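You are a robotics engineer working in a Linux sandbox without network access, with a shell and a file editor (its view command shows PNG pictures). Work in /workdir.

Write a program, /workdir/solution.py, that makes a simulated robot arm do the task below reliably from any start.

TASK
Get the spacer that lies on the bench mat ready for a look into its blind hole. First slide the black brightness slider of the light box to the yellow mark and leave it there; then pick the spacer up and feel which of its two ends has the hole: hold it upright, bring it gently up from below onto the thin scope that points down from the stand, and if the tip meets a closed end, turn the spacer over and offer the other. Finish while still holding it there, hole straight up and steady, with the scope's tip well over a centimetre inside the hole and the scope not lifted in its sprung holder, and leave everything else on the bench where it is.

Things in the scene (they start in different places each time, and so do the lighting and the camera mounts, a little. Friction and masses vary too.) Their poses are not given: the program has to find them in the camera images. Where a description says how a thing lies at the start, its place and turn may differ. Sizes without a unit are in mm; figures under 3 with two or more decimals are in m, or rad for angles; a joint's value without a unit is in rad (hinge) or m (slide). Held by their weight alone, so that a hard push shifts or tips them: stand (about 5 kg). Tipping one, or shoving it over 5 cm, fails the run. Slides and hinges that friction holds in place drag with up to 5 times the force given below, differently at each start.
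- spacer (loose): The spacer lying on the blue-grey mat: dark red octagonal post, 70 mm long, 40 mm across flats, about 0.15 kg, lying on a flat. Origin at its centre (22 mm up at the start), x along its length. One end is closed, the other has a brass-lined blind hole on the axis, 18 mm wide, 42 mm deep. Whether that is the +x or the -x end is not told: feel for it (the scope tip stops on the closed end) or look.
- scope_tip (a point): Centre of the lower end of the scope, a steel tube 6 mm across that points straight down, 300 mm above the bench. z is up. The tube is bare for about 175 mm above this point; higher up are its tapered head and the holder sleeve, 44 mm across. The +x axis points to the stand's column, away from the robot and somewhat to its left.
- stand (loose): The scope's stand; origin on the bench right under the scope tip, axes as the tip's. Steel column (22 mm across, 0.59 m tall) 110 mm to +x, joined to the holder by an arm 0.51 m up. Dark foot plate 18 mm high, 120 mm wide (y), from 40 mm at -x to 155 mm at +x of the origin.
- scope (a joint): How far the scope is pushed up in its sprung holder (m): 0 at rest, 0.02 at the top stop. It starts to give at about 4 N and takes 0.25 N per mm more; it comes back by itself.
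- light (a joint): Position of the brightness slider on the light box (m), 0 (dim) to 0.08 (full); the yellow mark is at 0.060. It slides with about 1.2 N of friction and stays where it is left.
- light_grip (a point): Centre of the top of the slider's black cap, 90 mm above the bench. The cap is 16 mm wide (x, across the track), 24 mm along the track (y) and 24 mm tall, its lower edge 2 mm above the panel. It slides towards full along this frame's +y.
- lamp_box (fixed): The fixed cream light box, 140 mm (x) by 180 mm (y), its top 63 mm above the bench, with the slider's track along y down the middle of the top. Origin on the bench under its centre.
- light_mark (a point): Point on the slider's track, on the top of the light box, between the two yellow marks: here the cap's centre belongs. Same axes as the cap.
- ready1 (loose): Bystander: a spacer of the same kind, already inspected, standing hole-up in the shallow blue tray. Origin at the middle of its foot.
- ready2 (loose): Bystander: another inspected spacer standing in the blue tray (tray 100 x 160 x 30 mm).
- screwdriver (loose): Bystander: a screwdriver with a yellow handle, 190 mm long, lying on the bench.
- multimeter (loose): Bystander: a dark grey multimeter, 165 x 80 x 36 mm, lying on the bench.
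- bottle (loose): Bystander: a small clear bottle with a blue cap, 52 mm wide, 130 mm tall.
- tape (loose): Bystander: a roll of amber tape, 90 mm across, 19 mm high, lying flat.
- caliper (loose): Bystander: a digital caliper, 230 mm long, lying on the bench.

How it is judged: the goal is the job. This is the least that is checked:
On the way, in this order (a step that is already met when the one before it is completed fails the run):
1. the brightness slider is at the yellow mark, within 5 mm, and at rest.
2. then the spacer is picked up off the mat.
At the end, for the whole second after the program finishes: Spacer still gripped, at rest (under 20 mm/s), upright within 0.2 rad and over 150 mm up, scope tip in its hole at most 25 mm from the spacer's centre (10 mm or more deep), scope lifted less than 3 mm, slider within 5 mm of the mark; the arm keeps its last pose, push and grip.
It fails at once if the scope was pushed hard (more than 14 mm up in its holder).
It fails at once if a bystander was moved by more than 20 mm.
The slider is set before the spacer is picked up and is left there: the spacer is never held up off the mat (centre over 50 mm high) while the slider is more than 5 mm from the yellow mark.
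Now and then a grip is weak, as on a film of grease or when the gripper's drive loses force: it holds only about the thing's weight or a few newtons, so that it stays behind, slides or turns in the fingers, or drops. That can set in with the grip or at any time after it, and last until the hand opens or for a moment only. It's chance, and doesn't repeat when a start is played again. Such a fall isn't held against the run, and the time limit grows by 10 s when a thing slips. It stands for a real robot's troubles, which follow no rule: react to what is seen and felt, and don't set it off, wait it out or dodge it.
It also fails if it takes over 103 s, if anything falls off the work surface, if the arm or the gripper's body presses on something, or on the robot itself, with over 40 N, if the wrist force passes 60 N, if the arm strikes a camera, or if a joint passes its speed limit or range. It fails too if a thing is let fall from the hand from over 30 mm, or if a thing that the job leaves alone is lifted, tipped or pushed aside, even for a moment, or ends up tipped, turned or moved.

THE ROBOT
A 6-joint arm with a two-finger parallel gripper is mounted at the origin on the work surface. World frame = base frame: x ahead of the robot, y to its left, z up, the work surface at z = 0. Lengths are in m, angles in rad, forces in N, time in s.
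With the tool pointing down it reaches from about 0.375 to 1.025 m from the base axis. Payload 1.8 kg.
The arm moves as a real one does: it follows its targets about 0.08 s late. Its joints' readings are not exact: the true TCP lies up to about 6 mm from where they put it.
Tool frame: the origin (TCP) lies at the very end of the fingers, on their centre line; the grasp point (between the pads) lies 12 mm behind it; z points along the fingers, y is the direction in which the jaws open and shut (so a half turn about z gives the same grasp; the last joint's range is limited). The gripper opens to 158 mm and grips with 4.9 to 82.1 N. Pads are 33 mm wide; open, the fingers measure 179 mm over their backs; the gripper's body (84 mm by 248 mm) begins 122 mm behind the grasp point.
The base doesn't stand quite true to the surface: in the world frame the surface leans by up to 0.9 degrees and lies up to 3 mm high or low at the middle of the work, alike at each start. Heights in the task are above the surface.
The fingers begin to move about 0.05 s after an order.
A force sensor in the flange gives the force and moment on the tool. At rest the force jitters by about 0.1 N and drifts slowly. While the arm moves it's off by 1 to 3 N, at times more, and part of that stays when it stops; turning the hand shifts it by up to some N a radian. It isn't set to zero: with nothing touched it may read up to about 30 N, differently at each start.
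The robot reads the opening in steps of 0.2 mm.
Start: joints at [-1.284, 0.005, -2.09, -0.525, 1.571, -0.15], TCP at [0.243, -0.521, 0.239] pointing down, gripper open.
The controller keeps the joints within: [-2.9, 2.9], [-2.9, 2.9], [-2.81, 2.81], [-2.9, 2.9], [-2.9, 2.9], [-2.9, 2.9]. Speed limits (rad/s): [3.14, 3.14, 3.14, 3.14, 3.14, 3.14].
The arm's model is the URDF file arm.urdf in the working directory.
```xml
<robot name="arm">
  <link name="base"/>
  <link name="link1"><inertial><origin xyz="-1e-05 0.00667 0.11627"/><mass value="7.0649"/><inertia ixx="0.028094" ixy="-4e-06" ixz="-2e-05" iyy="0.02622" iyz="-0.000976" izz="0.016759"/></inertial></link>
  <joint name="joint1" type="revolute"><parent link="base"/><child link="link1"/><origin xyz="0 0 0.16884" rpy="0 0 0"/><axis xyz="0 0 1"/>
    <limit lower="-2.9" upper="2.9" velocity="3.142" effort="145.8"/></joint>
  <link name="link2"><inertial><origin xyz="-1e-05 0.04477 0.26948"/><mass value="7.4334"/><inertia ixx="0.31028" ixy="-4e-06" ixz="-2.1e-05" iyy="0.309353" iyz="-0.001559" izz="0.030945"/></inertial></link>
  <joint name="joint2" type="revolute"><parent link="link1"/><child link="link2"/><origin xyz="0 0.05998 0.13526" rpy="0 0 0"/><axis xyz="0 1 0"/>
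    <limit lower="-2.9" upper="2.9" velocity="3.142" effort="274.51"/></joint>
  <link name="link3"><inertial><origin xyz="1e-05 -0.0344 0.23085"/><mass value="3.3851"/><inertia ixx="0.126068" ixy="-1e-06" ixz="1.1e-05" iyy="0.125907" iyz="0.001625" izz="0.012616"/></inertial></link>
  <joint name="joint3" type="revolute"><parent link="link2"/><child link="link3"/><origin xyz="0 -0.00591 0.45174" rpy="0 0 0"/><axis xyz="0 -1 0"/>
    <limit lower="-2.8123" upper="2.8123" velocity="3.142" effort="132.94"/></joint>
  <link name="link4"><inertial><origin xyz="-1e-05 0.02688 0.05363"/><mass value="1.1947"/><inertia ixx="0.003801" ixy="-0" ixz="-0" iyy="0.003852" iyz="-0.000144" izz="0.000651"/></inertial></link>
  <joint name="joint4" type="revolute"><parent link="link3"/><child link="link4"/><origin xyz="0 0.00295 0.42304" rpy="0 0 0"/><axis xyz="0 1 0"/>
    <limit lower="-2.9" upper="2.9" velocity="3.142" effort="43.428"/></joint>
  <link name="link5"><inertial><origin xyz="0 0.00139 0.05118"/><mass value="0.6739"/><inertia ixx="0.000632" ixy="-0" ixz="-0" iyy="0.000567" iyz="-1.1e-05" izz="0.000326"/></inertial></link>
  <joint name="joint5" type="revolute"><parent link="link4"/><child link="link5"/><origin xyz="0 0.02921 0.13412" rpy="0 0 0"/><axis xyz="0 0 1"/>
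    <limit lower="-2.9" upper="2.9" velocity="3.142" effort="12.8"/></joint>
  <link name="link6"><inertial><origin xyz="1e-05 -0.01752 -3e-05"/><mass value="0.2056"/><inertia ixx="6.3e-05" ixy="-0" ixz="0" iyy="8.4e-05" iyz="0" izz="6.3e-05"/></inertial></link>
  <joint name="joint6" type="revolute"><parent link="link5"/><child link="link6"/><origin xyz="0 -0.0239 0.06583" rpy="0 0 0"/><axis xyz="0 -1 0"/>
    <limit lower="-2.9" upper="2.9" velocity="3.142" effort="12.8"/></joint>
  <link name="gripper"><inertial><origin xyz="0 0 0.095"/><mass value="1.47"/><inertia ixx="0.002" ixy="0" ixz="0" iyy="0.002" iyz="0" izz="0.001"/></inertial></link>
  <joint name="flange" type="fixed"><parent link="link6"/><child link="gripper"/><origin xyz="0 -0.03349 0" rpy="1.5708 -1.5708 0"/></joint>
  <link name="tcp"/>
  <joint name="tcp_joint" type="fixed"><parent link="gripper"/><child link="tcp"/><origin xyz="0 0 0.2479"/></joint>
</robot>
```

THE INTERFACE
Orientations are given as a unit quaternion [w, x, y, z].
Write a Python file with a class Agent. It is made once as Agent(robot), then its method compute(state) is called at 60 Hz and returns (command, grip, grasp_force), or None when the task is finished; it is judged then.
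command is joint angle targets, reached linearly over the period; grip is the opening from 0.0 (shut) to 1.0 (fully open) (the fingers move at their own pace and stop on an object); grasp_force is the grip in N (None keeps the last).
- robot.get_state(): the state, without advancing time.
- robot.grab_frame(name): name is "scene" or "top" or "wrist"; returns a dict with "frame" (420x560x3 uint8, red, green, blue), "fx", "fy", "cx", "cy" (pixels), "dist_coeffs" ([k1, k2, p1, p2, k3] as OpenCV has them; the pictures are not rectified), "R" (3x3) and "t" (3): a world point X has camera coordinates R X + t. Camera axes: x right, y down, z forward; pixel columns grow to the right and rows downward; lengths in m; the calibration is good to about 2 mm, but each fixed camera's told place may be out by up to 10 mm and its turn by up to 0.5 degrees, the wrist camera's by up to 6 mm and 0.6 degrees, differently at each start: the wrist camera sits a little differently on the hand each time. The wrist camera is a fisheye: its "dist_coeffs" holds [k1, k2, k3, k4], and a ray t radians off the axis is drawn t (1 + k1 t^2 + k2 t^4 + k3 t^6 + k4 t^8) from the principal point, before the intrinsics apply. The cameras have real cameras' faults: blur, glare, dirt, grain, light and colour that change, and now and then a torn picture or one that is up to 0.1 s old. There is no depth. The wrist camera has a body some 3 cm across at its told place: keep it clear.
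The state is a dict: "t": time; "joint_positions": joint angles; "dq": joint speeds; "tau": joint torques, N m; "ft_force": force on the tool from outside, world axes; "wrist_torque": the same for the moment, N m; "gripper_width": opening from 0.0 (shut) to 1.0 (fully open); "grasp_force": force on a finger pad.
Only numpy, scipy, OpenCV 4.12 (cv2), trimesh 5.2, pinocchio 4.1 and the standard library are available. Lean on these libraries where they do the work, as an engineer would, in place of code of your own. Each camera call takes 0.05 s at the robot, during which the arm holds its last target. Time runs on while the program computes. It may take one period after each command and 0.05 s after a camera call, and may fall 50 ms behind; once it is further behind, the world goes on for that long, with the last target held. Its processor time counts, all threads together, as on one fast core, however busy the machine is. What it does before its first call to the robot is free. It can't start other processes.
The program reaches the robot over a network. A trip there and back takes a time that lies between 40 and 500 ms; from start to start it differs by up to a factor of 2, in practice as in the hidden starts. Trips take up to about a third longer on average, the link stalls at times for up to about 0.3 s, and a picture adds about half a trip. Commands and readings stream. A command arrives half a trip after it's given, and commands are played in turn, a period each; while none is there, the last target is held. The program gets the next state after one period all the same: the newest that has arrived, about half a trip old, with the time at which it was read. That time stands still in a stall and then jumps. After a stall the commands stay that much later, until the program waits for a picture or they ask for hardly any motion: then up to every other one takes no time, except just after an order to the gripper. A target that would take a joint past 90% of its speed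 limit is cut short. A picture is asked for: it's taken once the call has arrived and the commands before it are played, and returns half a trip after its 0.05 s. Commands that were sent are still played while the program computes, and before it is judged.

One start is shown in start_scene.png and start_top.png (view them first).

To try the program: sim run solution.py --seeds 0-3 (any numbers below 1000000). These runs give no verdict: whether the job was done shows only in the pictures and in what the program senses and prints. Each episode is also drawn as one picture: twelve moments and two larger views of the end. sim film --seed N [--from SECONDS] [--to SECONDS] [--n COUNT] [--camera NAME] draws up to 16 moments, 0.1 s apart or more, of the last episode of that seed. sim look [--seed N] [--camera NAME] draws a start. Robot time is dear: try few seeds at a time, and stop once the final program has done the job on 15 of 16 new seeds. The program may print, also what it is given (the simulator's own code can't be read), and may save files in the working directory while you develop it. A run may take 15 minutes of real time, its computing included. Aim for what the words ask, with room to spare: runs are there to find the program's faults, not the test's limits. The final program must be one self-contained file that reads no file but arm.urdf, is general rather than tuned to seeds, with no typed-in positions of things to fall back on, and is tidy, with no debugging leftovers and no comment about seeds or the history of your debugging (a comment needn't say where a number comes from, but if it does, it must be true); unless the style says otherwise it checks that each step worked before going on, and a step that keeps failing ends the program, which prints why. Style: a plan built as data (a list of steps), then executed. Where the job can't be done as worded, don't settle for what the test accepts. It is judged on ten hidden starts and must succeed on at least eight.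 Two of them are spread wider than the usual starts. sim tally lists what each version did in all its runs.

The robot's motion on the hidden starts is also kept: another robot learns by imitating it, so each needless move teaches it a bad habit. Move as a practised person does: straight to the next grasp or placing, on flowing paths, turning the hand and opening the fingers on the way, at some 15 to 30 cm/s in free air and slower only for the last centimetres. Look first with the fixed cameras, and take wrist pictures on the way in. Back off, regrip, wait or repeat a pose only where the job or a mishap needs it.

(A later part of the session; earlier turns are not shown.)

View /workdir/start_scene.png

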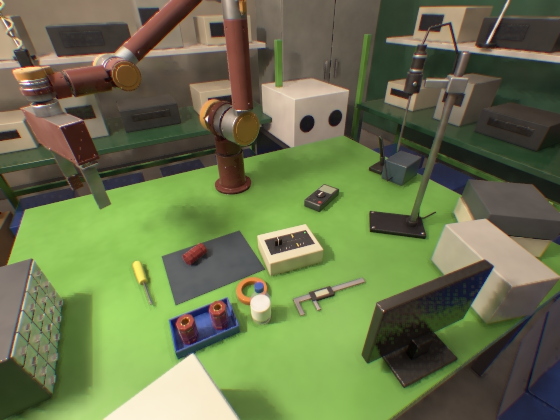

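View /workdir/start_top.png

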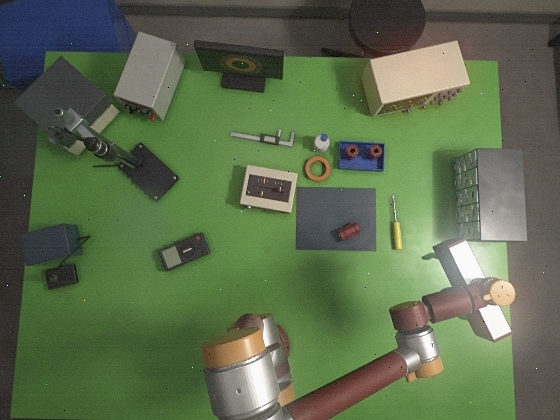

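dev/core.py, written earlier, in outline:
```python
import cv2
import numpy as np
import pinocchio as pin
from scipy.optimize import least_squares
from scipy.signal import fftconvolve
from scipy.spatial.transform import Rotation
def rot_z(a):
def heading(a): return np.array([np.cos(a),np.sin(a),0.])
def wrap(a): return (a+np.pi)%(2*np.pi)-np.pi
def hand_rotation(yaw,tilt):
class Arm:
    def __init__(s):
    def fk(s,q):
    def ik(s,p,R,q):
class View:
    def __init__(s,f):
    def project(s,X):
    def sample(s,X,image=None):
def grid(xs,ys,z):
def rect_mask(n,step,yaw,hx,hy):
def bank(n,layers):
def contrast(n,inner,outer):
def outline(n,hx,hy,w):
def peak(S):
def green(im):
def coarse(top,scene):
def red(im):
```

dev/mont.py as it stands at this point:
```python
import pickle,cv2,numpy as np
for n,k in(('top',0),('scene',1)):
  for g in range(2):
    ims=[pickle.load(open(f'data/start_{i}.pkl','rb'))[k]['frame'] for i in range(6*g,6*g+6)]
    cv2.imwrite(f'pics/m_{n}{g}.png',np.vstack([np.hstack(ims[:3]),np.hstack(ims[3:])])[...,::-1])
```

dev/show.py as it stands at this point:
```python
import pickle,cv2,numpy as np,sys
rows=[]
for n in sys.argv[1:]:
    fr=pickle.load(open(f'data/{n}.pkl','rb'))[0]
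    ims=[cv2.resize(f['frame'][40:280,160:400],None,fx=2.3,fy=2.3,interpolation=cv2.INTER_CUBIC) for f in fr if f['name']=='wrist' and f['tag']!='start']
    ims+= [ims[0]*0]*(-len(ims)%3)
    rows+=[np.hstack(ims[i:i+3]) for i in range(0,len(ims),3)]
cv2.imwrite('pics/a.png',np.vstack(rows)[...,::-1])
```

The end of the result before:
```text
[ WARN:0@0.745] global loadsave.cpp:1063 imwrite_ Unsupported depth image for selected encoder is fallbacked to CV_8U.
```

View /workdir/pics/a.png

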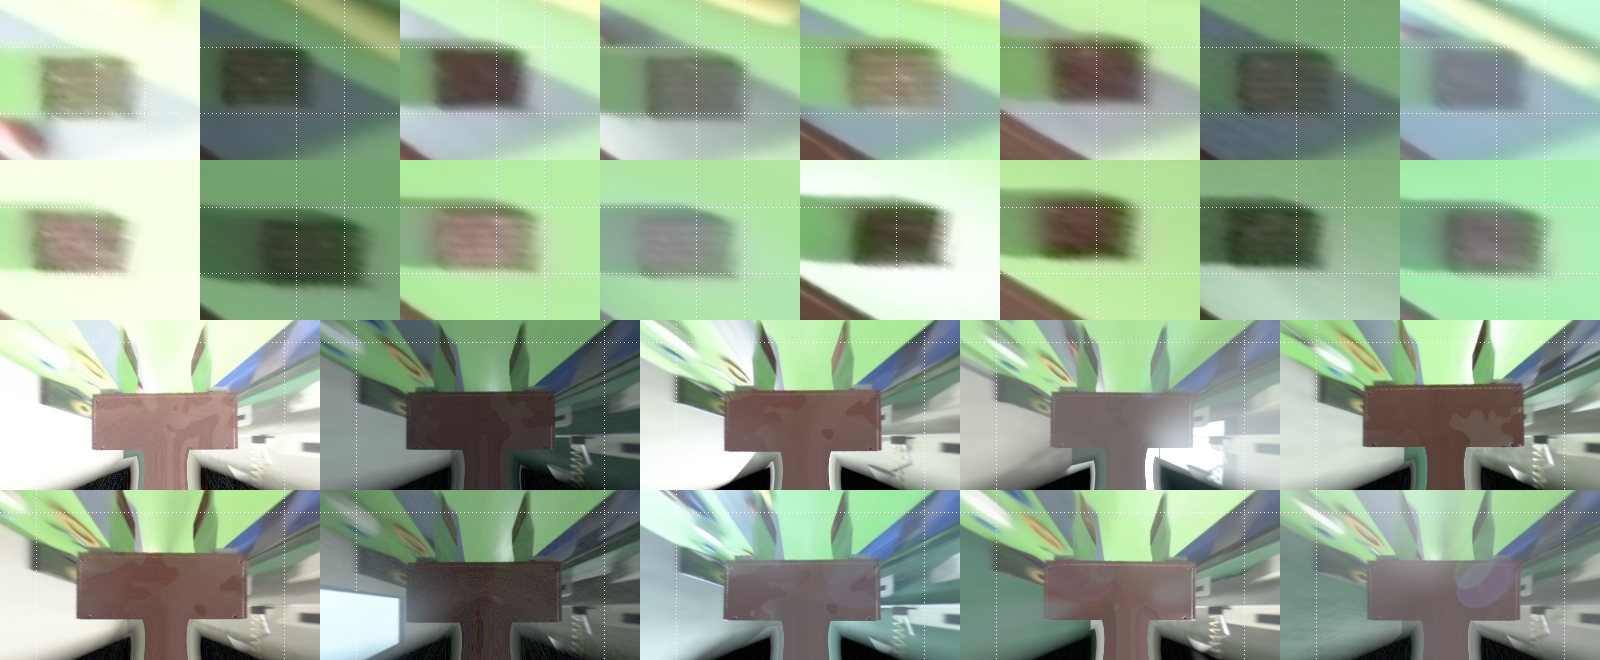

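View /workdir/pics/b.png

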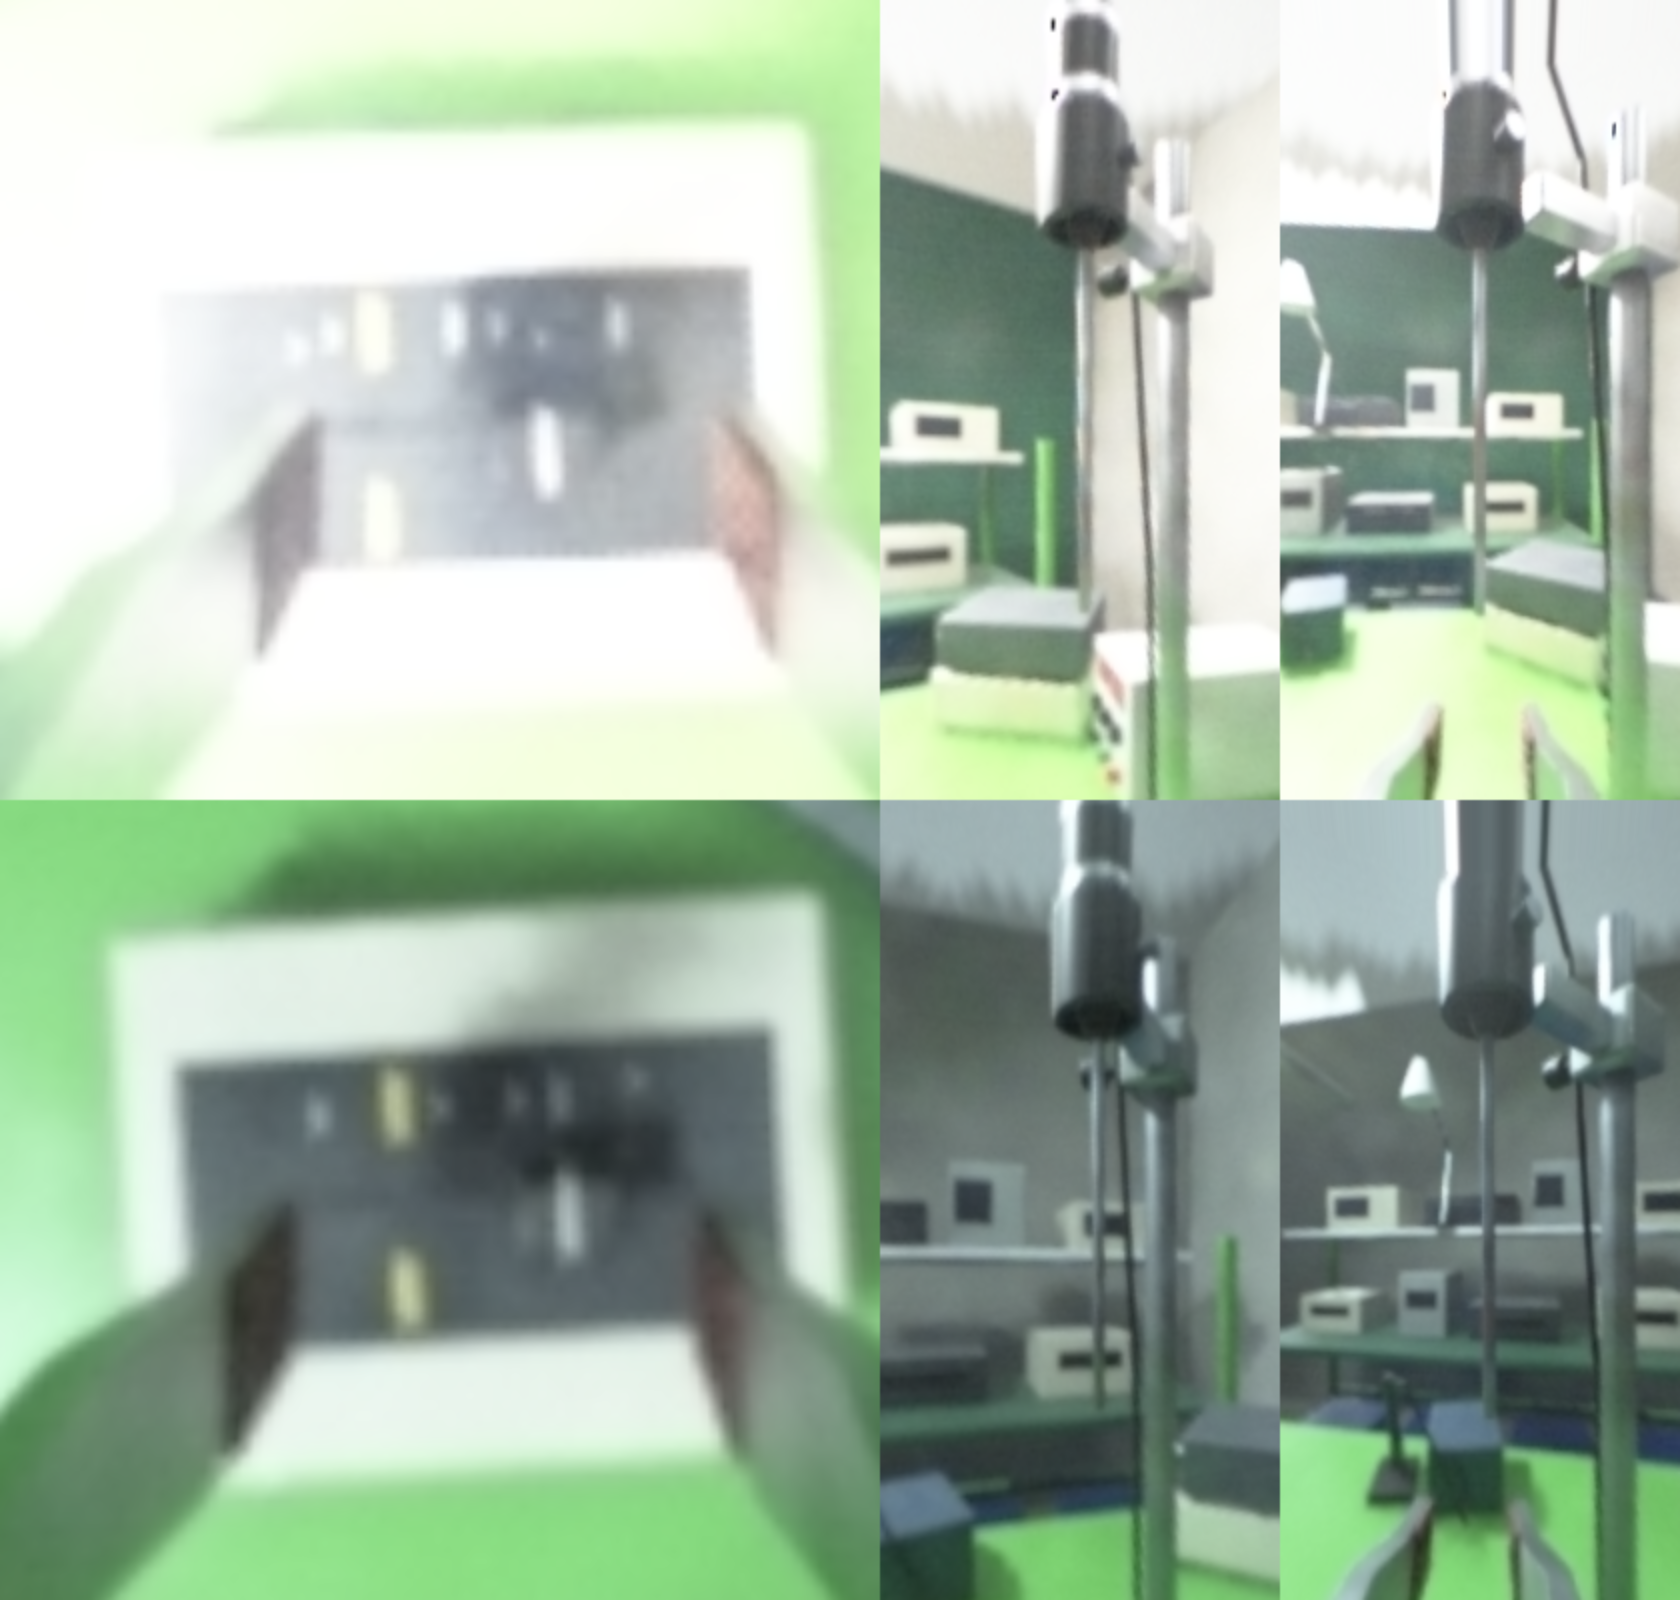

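```bash
cd /workdir; cat >> dev/core.py <<'E'

def pose(p,R=np.eye(3)): return pin.SE3(np.array(R,float),np.array(p,float))
def apply(T,X): return X@T.rotation.T+T.translation
def edge(a,b,side,n):
    a,b=np.array(a,float),np.array(b,float); u=(np.arange(n)[:,None]+.5)/n
    P=a+u*(b-a); return np.stack([P,P+(b-a)*.5/n,P+1e-3*np.array(side)],1)
def measure(view,image,X,reach,signed):
    uv=view.project(X); along=uv[:,1]-uv[:,0]
    n=along[:,::-1]*[1,-1]/(np.linalg.norm(along,axis=1,keepdims=True)+1e-9)
    n*=np.sign(np.sum(n*(uv[:,2]-uv[:,0]),1))[:,None]
    off=np.arange(-reach-1,reach+1.01,.25)
    P=uv[:,0,None]+off[:,None]*n[:,None]
    prof=sum(cv2.remap(image,(P+k*along[:,None]).astype(np.float32),None,cv2.INTER_CUBIC) for k in(-.67,0,.67))/3
    g=prof[:,6:]-prof[:,:-6]; off=off[3:-3]
    if not signed: g=np.linalg.norm(g,axis=-1)
    k=g.argmax(1); i=np.arange(len(k)); ok=(k>0)&(k<len(off)-1)&(g[i,k]>0)
    w=np.clip(g-.75*g[i,k][:,None],0,None)*(np.abs(off-off[k][:,None])<1.6)
    d=(w*off).sum(1)/(w.sum(1)+1e-9)
    s=g[i,k]*ok
    return uv[:,0]+d[:,None]*n,n,np.clip(s/(.5*np.percentile(s,70)+1e-6),0,1)
def fit(view,image,model,T,sigma,reaches,signed=True,keep=None,x=None):
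    x=np.zeros(6) if x is None else x
    at=lambda x:T*pin.SE3(pin.exp3(x[3:]*sigma[3:]),x[:3]*sigma[:3])
    for reach in reaches:
        X=apply(at(x),model); tg,n,w=measure(view,image,X,reach,signed)
        if keep is not None: w=w*keep(X[:,0])
        err=lambda x:np.sum((view.project(apply(at(x),model[:,0]))-tg)*n,1)
        sc=.25*reach
        def res(x):
            e=err(x)/sc; return np.r_[w*np.sign(e)*np.sqrt(np.log1p(e*e))*sc/.8,x]
        x=least_squares(res,x,method='lm',xtol=1e-3,ftol=1e-3,diff_step=None).x
    return at(x),x*sigma,err(x),w,tg
def hand_model(bx=.022,by=.124,bz=-.134,br=-.229,px=.0155,pr=-.043,pt=0.,py=.079):
    E=[edge((bx,-.9*by,bz),(bx,-.3*by,bz),(0,0,1),10),edge((bx,-.3*by,bz),(bx,.3*by,bz),(0,0,1),12),edge((bx,.9*by,bz),(bx,.3*by,bz),(0,0,1),10)]
    for s in(-1,1):
        E+=[edge((bx,s*by,bz-.008),(bx,s*by,br+.008),(0,s,0),14),edge((bx,s*.115,br),(bx,s*.06,br),(0,0,-1),8),
            edge((-px,s*py,pr),(-px,s*py,pt-.003),(-1,0,0),6),edge((-px+.002,s*py,pt),(px-.002,s*py,pt),(0,0,1),8),edge((-px+.002,s*py,pr),(px-.002,s*py,pr),(0,0,-1),8)]
    return np.concatenate(E)
E
cat > dev/t3.py <<'E'
import sys,pickle,time; sys.path.insert(0,'dev'); from core import *
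np.set_printoptions(precision=2,suppress=True,linewidth=200)
A=Arm(); V=[]
for i in range(12):
  for k in(2,5):
    f=pickle.load(open(f'data/start_{i}.pkl','rb'))[k]; v=View(f); p,R=A.fk(f['state']['joint_positions']); p=p+.012*R[:,2]
    V.append((v,pose(v.C,R),R.T@(v.C-p)))
sig=np.array([.003]*3+[.005]*3); sh=np.array([.022,.124,-.134,-.229,.0155,-.043,0.])
for it in range(6):
    D=[];ims=[]
    for v,T,c in V:
        t0=time.time(); M=hand_model(*sh)-c
        T1,x,e,w,tg=fit(v,v.image,M,T,sig,(10,5,2.5,1.5),False)
        _,n,_=measure(v,v.image,apply(T1,M),1.5,False); D.append((x,tg,n,w))
        if it==5:
            print(x*1000,(T.rotation.T@(apply(T1,-c)-apply(T,-c)))*1000,np.median(abs(e)).round(2),(w*(abs(e)<.7)).mean().round(2),round(time.time()-t0,3))
            im=cv2.resize(v.image[200:400,20:540],None,fx=3,fy=3,interpolation=cv2.INTER_CUBIC).clip(0,255).astype('u1')
            for u in v.project(apply(T1,M[:,0])): cv2.circle(im,tuple(((u-[20,200]+.5)*3).astype(int)),1,(255,0,255),-1)
            ims.append(im)
    def res(z):
        r=[];M=hand_model(*z[:6],0.)[:,0]
        for (v,T,c),(x,tg,n,w),y in zip(V,D,z[6:].reshape(-1,6)):
            e=np.sum((v.project(apply(T*pin.SE3(pin.exp3(y[3:]),y[:3].copy()),M-c))-tg)*n,1)/.4
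            r+=[w*np.sign(e)*np.sqrt(np.log1p(e*e))*.5,y/sig]
        return np.concatenate(r)
    if it<5:
        z=least_squares(res,np.r_[sh[:6],np.concatenate([d[0] for d in D])],x_scale=.001,max_nfev=8).x; sh[:6]=z[:6]; print(sh*1000)
print(np.mean([d[0] for d in D],0)*1000)
cv2.imwrite('pics/a.png',np.vstack(ims[0:6:2])[...,::-1])
E
python3 dev/t3.py
```

View /workdir/pics/a.png

```text
[  30.68  103.9  -153.66 -231.75   15.63  -49.02    0.  ]
[  32.38   99.47 -161.65 -235.99   15.71  -53.34    0.  ]
[  30.11  105.3  -159.4  -237.71   15.65  -49.68    0.  ]
[  29.16  107.78 -157.88 -238.27   15.72  -48.47    0.  ]
[  26.85  113.75 -154.27 -239.35   15.73  -48.39    0.  ]
[-1.86  1.7  -5.42  4.75 -0.86 -5.96] [-2.09  1.05 -5.51] 0.19 0.75 0.011
[-1.88  1.69 -5.43  4.71 -0.73 -5.93] [-2.08  1.04 -5.51] 0.2 0.75 0.012
[-0.9  -3.29 -4.37  5.5  -2.21 -1.9 ] [-1.42 -4.41 -4.56] 0.17 0.72 0.012
[-0.91 -3.32 -4.4   5.33 -2.12 -2.01] [-1.4  -4.39 -4.59] 0.15 0.72 0.012
[ 1.52  0.05 -6.01  2.77 -2.23 -2.37] [ 1.   -0.41 -6.19] 0.16 0.71 0.01
[ 1.52  0.03 -5.99  2.75 -2.29 -2.43] [ 0.99 -0.42 -6.17] 0.17 0.71 0.01
[-3.    0.17 -2.57 -4.02 -1.68  4.  ] [-3.36  0.8  -2.67] 0.15 0.69 0.014
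[-3.    0.16 -2.54 -4.01 -1.71  3.98] [-3.37  0.78 -2.65] 0.14 0.7 0.014
[ 4.02 -1.01 -3.   -0.91  1.33  1.45] [ 4.33 -0.91 -2.9 ] 0.52 0.54 0.014
[ 4.02 -0.99 -3.   -0.95  1.34  1.47] [ 4.34 -0.88 -2.89] 0.53 0.54 0.015
[ 4.93  0.81 -1.62 -2.11  0.63  2.64] [ 5.08  1.1  -1.57] 0.15 0.72 0.012
[ 4.93  0.8  -1.62 -2.18  0.52  2.62] [ 5.06  1.11 -1.57] 0.15 0.73 0.013
[ 1.    1.36 -7.63  1.98 -2.65 -3.72] [ 0.38  1.18 -7.84] 0.16 0.78 0.014
[ 0.96  1.37 -7.57  1.72 -2.76 -3.47] [ 0.31  1.23 -7.78] 0.18 0.76 0.012
[ 1.47 -1.02 -4.77  2.54 -5.41 -2.66] [ 0.22 -1.41 -5.18] 0.13 0.65 0.012
[ 1.46 -1.04 -4.77  2.54 -5.41 -2.7 ] [ 0.21 -1.43 -5.18] 0.14 0.66 0.013
[-1.19 -3.01 -3.93 -6.33  1.59  9.37] [-0.78 -2.24 -3.78] 0.36 0.69 0.012
[-1.19 -3.03 -3.95 -6.62  1.7   9.4 ] [-0.75 -2.19 -3.8 ] 0.34 0.68 0.011
[ 0.27  1.78 -5.03 -1.64  2.15 -0.6 ] [ 0.76  2.19 -4.86] 0.15 0.73 0.011
[ 0.28  1.81 -5.04 -1.57  2.15 -0.5 ] [ 0.77  2.2  -4.87] 0.16 0.72 0.013
[-3.04  1.43 -1.57 -4.16 -2.26  3.48] [-3.53  2.13 -1.71] 0.17 0.75 0.016
[-3.03  1.39 -1.53 -4.44 -2.49  3.3 ] [-3.58  2.16 -1.69] 0.16 0.76 0.018
[-0.04 -4.77 -4.2   2.9  -0.06  2.04] [-0.05 -5.58 -4.22] 0.51 0.48 0.019
[-0.06 -4.77 -4.17  2.78  0.03  2.24] [-0.04 -5.57 -4.19] 0.48 0.49 0.017
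[ 0.26 -0.49 -4.17  0.06 -0.98  0.49]
```

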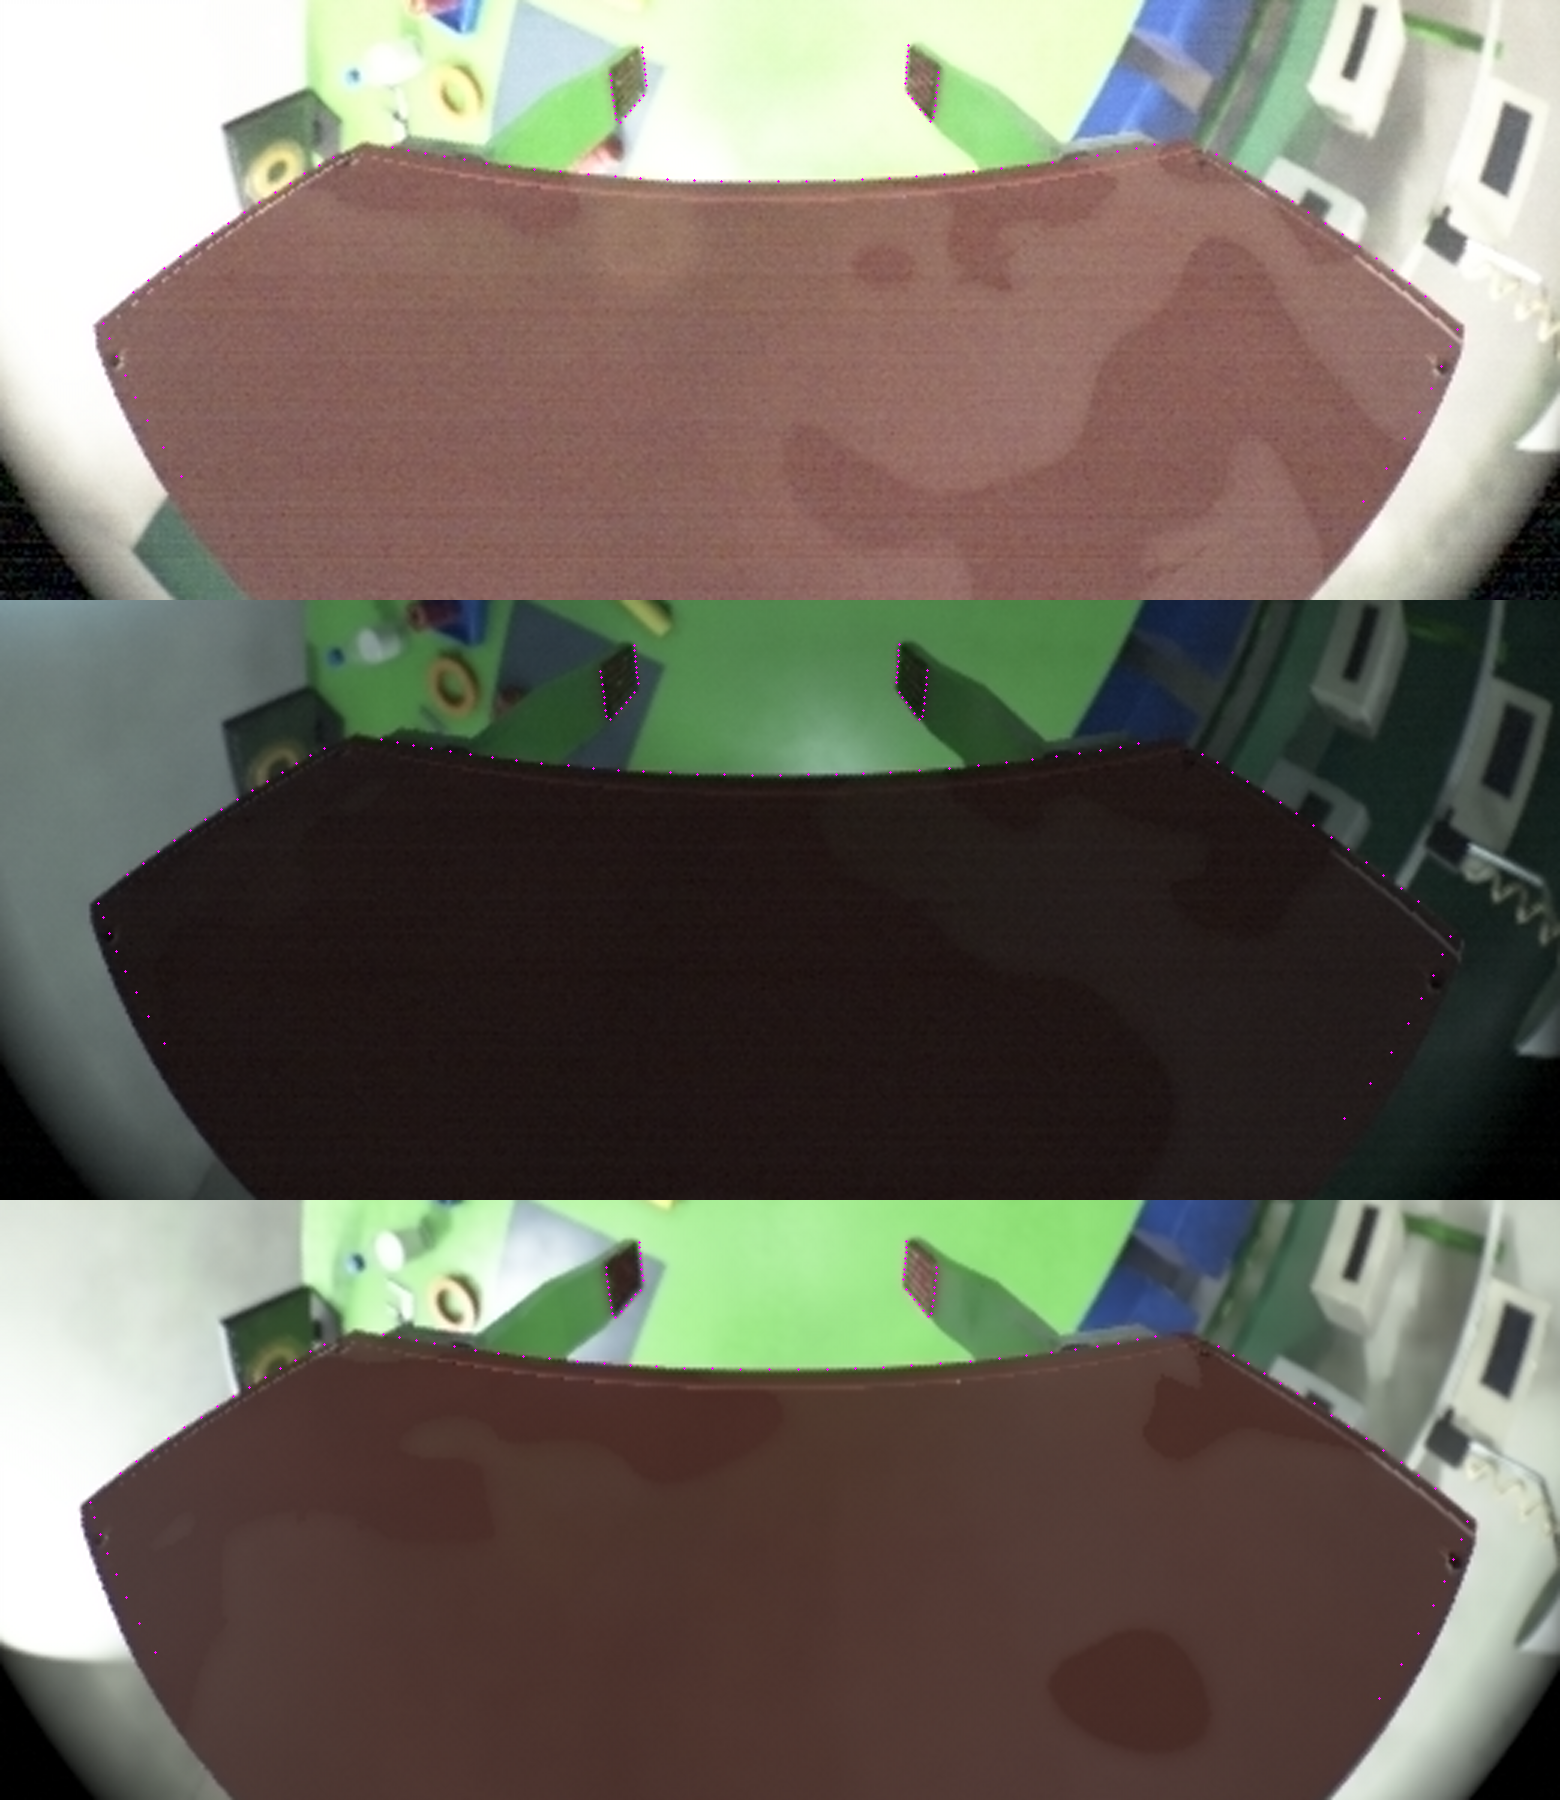

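```bash
cd /workdir; sed -i 's/sh=np.array(\[.022,.124,-.134,-.229,.0155,-.043,0.\])/sh=np.array([.022,.124,-.134,-.227,.0155,-.045,-.002])/; s/hand_model(\*z\[:6\],0.)/hand_model(*z[:7])/; s/z\[6:\].reshape/z[7:].reshape/; s/np.r_\[sh\[:6\],/np.r_[sh,/; s/sh\[:6\]=z\[:6\]/sh[:]=z[:7]/; s/max_nfev=8/max_nfev=25/; s/return np.concatenate(r)/return np.concatenate(r+[5*z[7:].reshape(-1,6).mean(0)\/sig*5])/' dev/t3.py; python3 dev/t3.py | awk 'NR<6 || NR%2==0'
```

View /workdir/pics/a.png

```text
[  30.66  103.4  -157.77 -234.77   16.02  -53.58   -5.84]
[  33.21   96.95 -167.95 -240.11   15.83  -53.77   -5.35]
[  28.45  109.34 -160.6  -241.89   15.94  -52.3    -4.57]
[  27.01  113.4  -158.38 -245.74   15.92  -52.33   -4.62]
[  26.19  115.28 -157.1  -247.21   15.99  -52.29   -4.62]
[-1.91  2.5  -1.58  7.62 -0.26 -3.51] [-1.99  1.01 -1.64] 0.14 0.85 0.011
[-0.89 -3.69 -0.69  3.9  -1.49 -2.59] [-1.25 -4.4  -0.82] 0.15 0.71 0.014
[ 1.55  0.32 -2.36  4.03 -1.38 -1.5 ] [ 1.23 -0.5  -2.48] 0.13 0.81 0.013
[-3.04  0.55  1.08 -2.92 -0.46  5.28] [-3.11  0.84  1.06] 0.13 0.79 0.011
[ 2.67  0.03  4.16  2.   -0.51 -5.14] [ 2.53 -0.06  4.11] 0.16 0.79 0.011
[ 5.02  1.27  2.   -0.59  1.48  3.89] [5.38 1.12 2.11] 0.11 0.8 0.013
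[ 1.05  1.71 -4.07  3.15 -1.73 -2.67] [ 0.64  1.18 -4.21] 0.13 0.84 0.011
[ 1.53 -2.18 -1.15 -1.45 -4.75 -5.5 ] [ 0.41 -1.45 -1.49] 0.14 0.75 0.01
[-0.96 -3.61 -1.06 -9.57  4.1   8.19] [ 0.02 -2.01 -0.72] 0.29 0.71 0.012
[ 0.37  1.78 -1.77 -1.57  3.92 -0.46] [ 1.27  2.18 -1.48] 0.17 0.75 0.011
[-3.05  0.6   2.2  -7.28 -1.58  1.28] [-3.4   2.17  2.12] 0.12 0.85 0.011
[-2.   -3.41  2.75  5.01  0.47 -3.11] [-1.91 -4.33  2.75] 0.12 0.78 0.012
[ 0.03 -0.35 -0.03  0.19 -0.19 -0.48]
```

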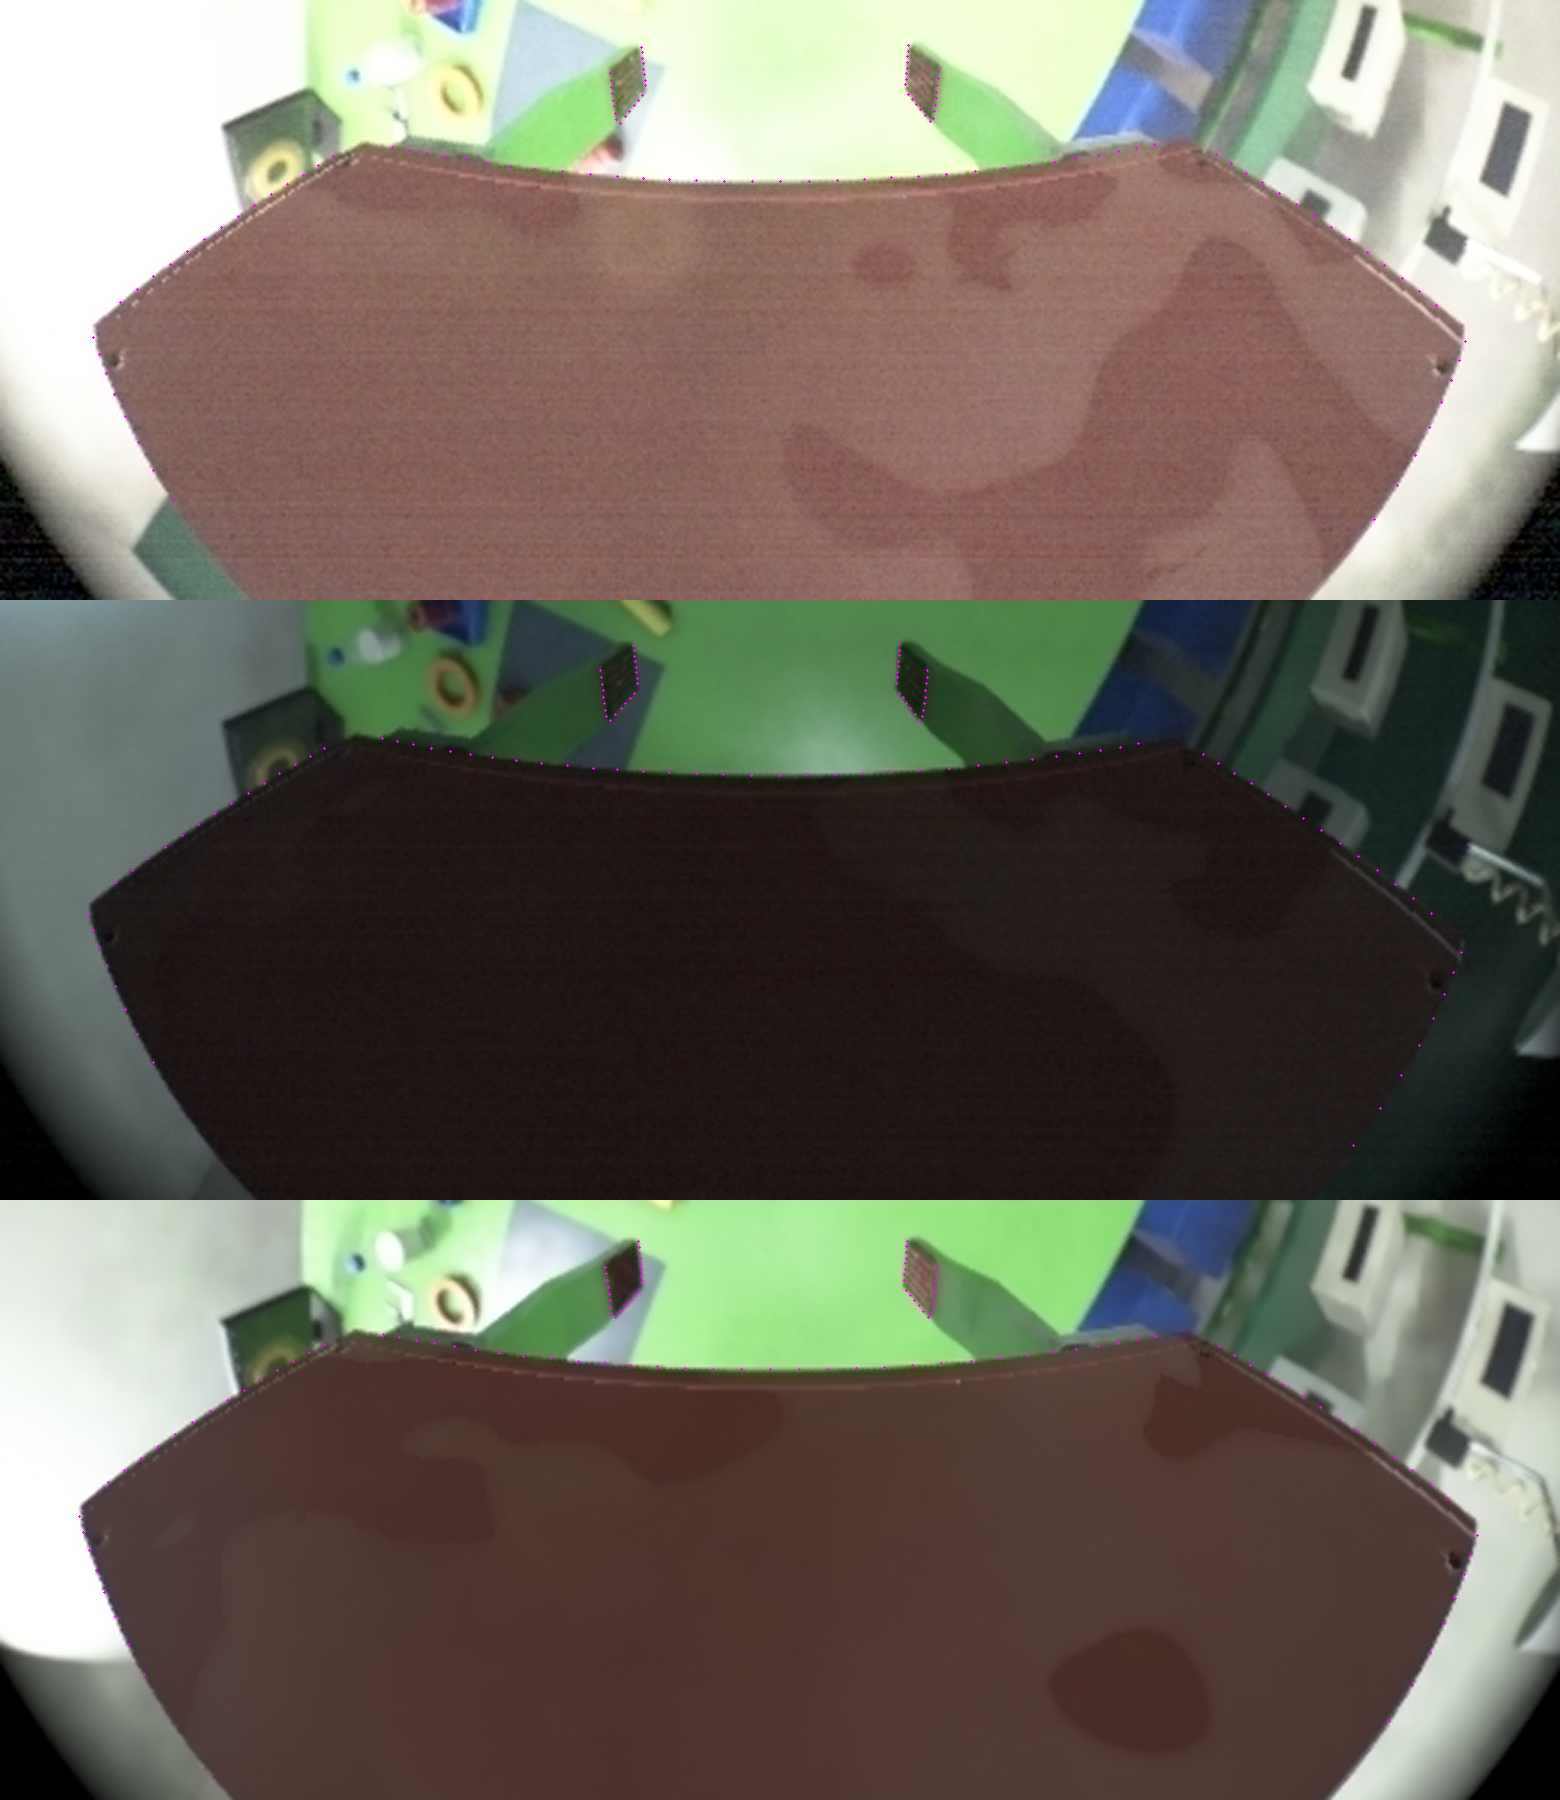

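```bash
cd /workdir; sed -i 's/sh=np.array(\[.022,.124,-.134,-.227,.0155,-.045,-.002\])/sh=np.array([.0225,.124,-.152,-.249,.016,-.052,-.0046])/' dev/t3.py; python3 dev/t3.py | awk 'NR<6 || NR%2==0'
```

```text
[  24.47  119.73 -154.43 -248.09   16.    -52.22   -4.61]
[  24.51  119.62 -154.5  -248.01   15.99  -52.21   -4.59]
[  24.51  119.64 -154.49 -248.01   15.99  -52.21   -4.59]
[  24.51  119.63 -154.49 -248.01   15.99  -52.21   -4.59]
[  24.51  119.63 -154.49 -248.01   15.99  -52.21   -4.59]
[-2.07  2.42 -1.54  7.32 -0.04 -3.43] [-2.1   1.   -1.58] 0.14 0.88 0.012
[-1.   -3.8  -0.63  3.43 -1.4  -2.06] [-1.33 -4.44 -0.75] 0.13 0.72 0.012
[ 1.55  0.3  -2.38  3.91 -1.34 -1.09] [ 1.23 -0.52 -2.5 ] 0.12 0.82 0.012
[-3.24  0.46  1.2  -3.24 -0.07  5.49] [-3.23  0.8   1.22] 0.13 0.79 0.012
[ 2.7  -0.02  4.45  1.78 -0.69 -4.83] [ 2.52 -0.07  4.39] 0.16 0.8 0.012
[ 5.15  1.25  2.19 -0.68  1.15  4.16] [5.43 1.11 2.28] 0.11 0.81 0.011
[ 1.03  1.72 -4.16  3.11 -1.7  -2.3 ] [ 0.63  1.17 -4.3 ] 0.13 0.86 0.011
[ 1.51 -2.28 -1.1  -1.93 -4.75 -5.12] [ 0.4  -1.47 -1.44] 0.13 0.76 0.01
[-0.33 -2.52 -1.23 -4.39  0.71  6.42] [-0.13 -1.98 -1.16] 0.15 0.68 0.013
[ 0.32  1.78 -1.76 -1.69  4.03 -0.13] [ 1.24  2.18 -1.46] 0.17 0.76 0.011
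[-3.24  0.55  2.31 -7.52 -1.05  1.55] [-3.48  2.16  2.26] 0.12 0.87 0.013
[-2.14 -3.42  2.91  4.97  0.73 -2.34] [-1.99 -4.38  2.94] 0.1 0.77 0.013
[ 0.02 -0.3   0.03  0.42 -0.37 -0.3 ]
```

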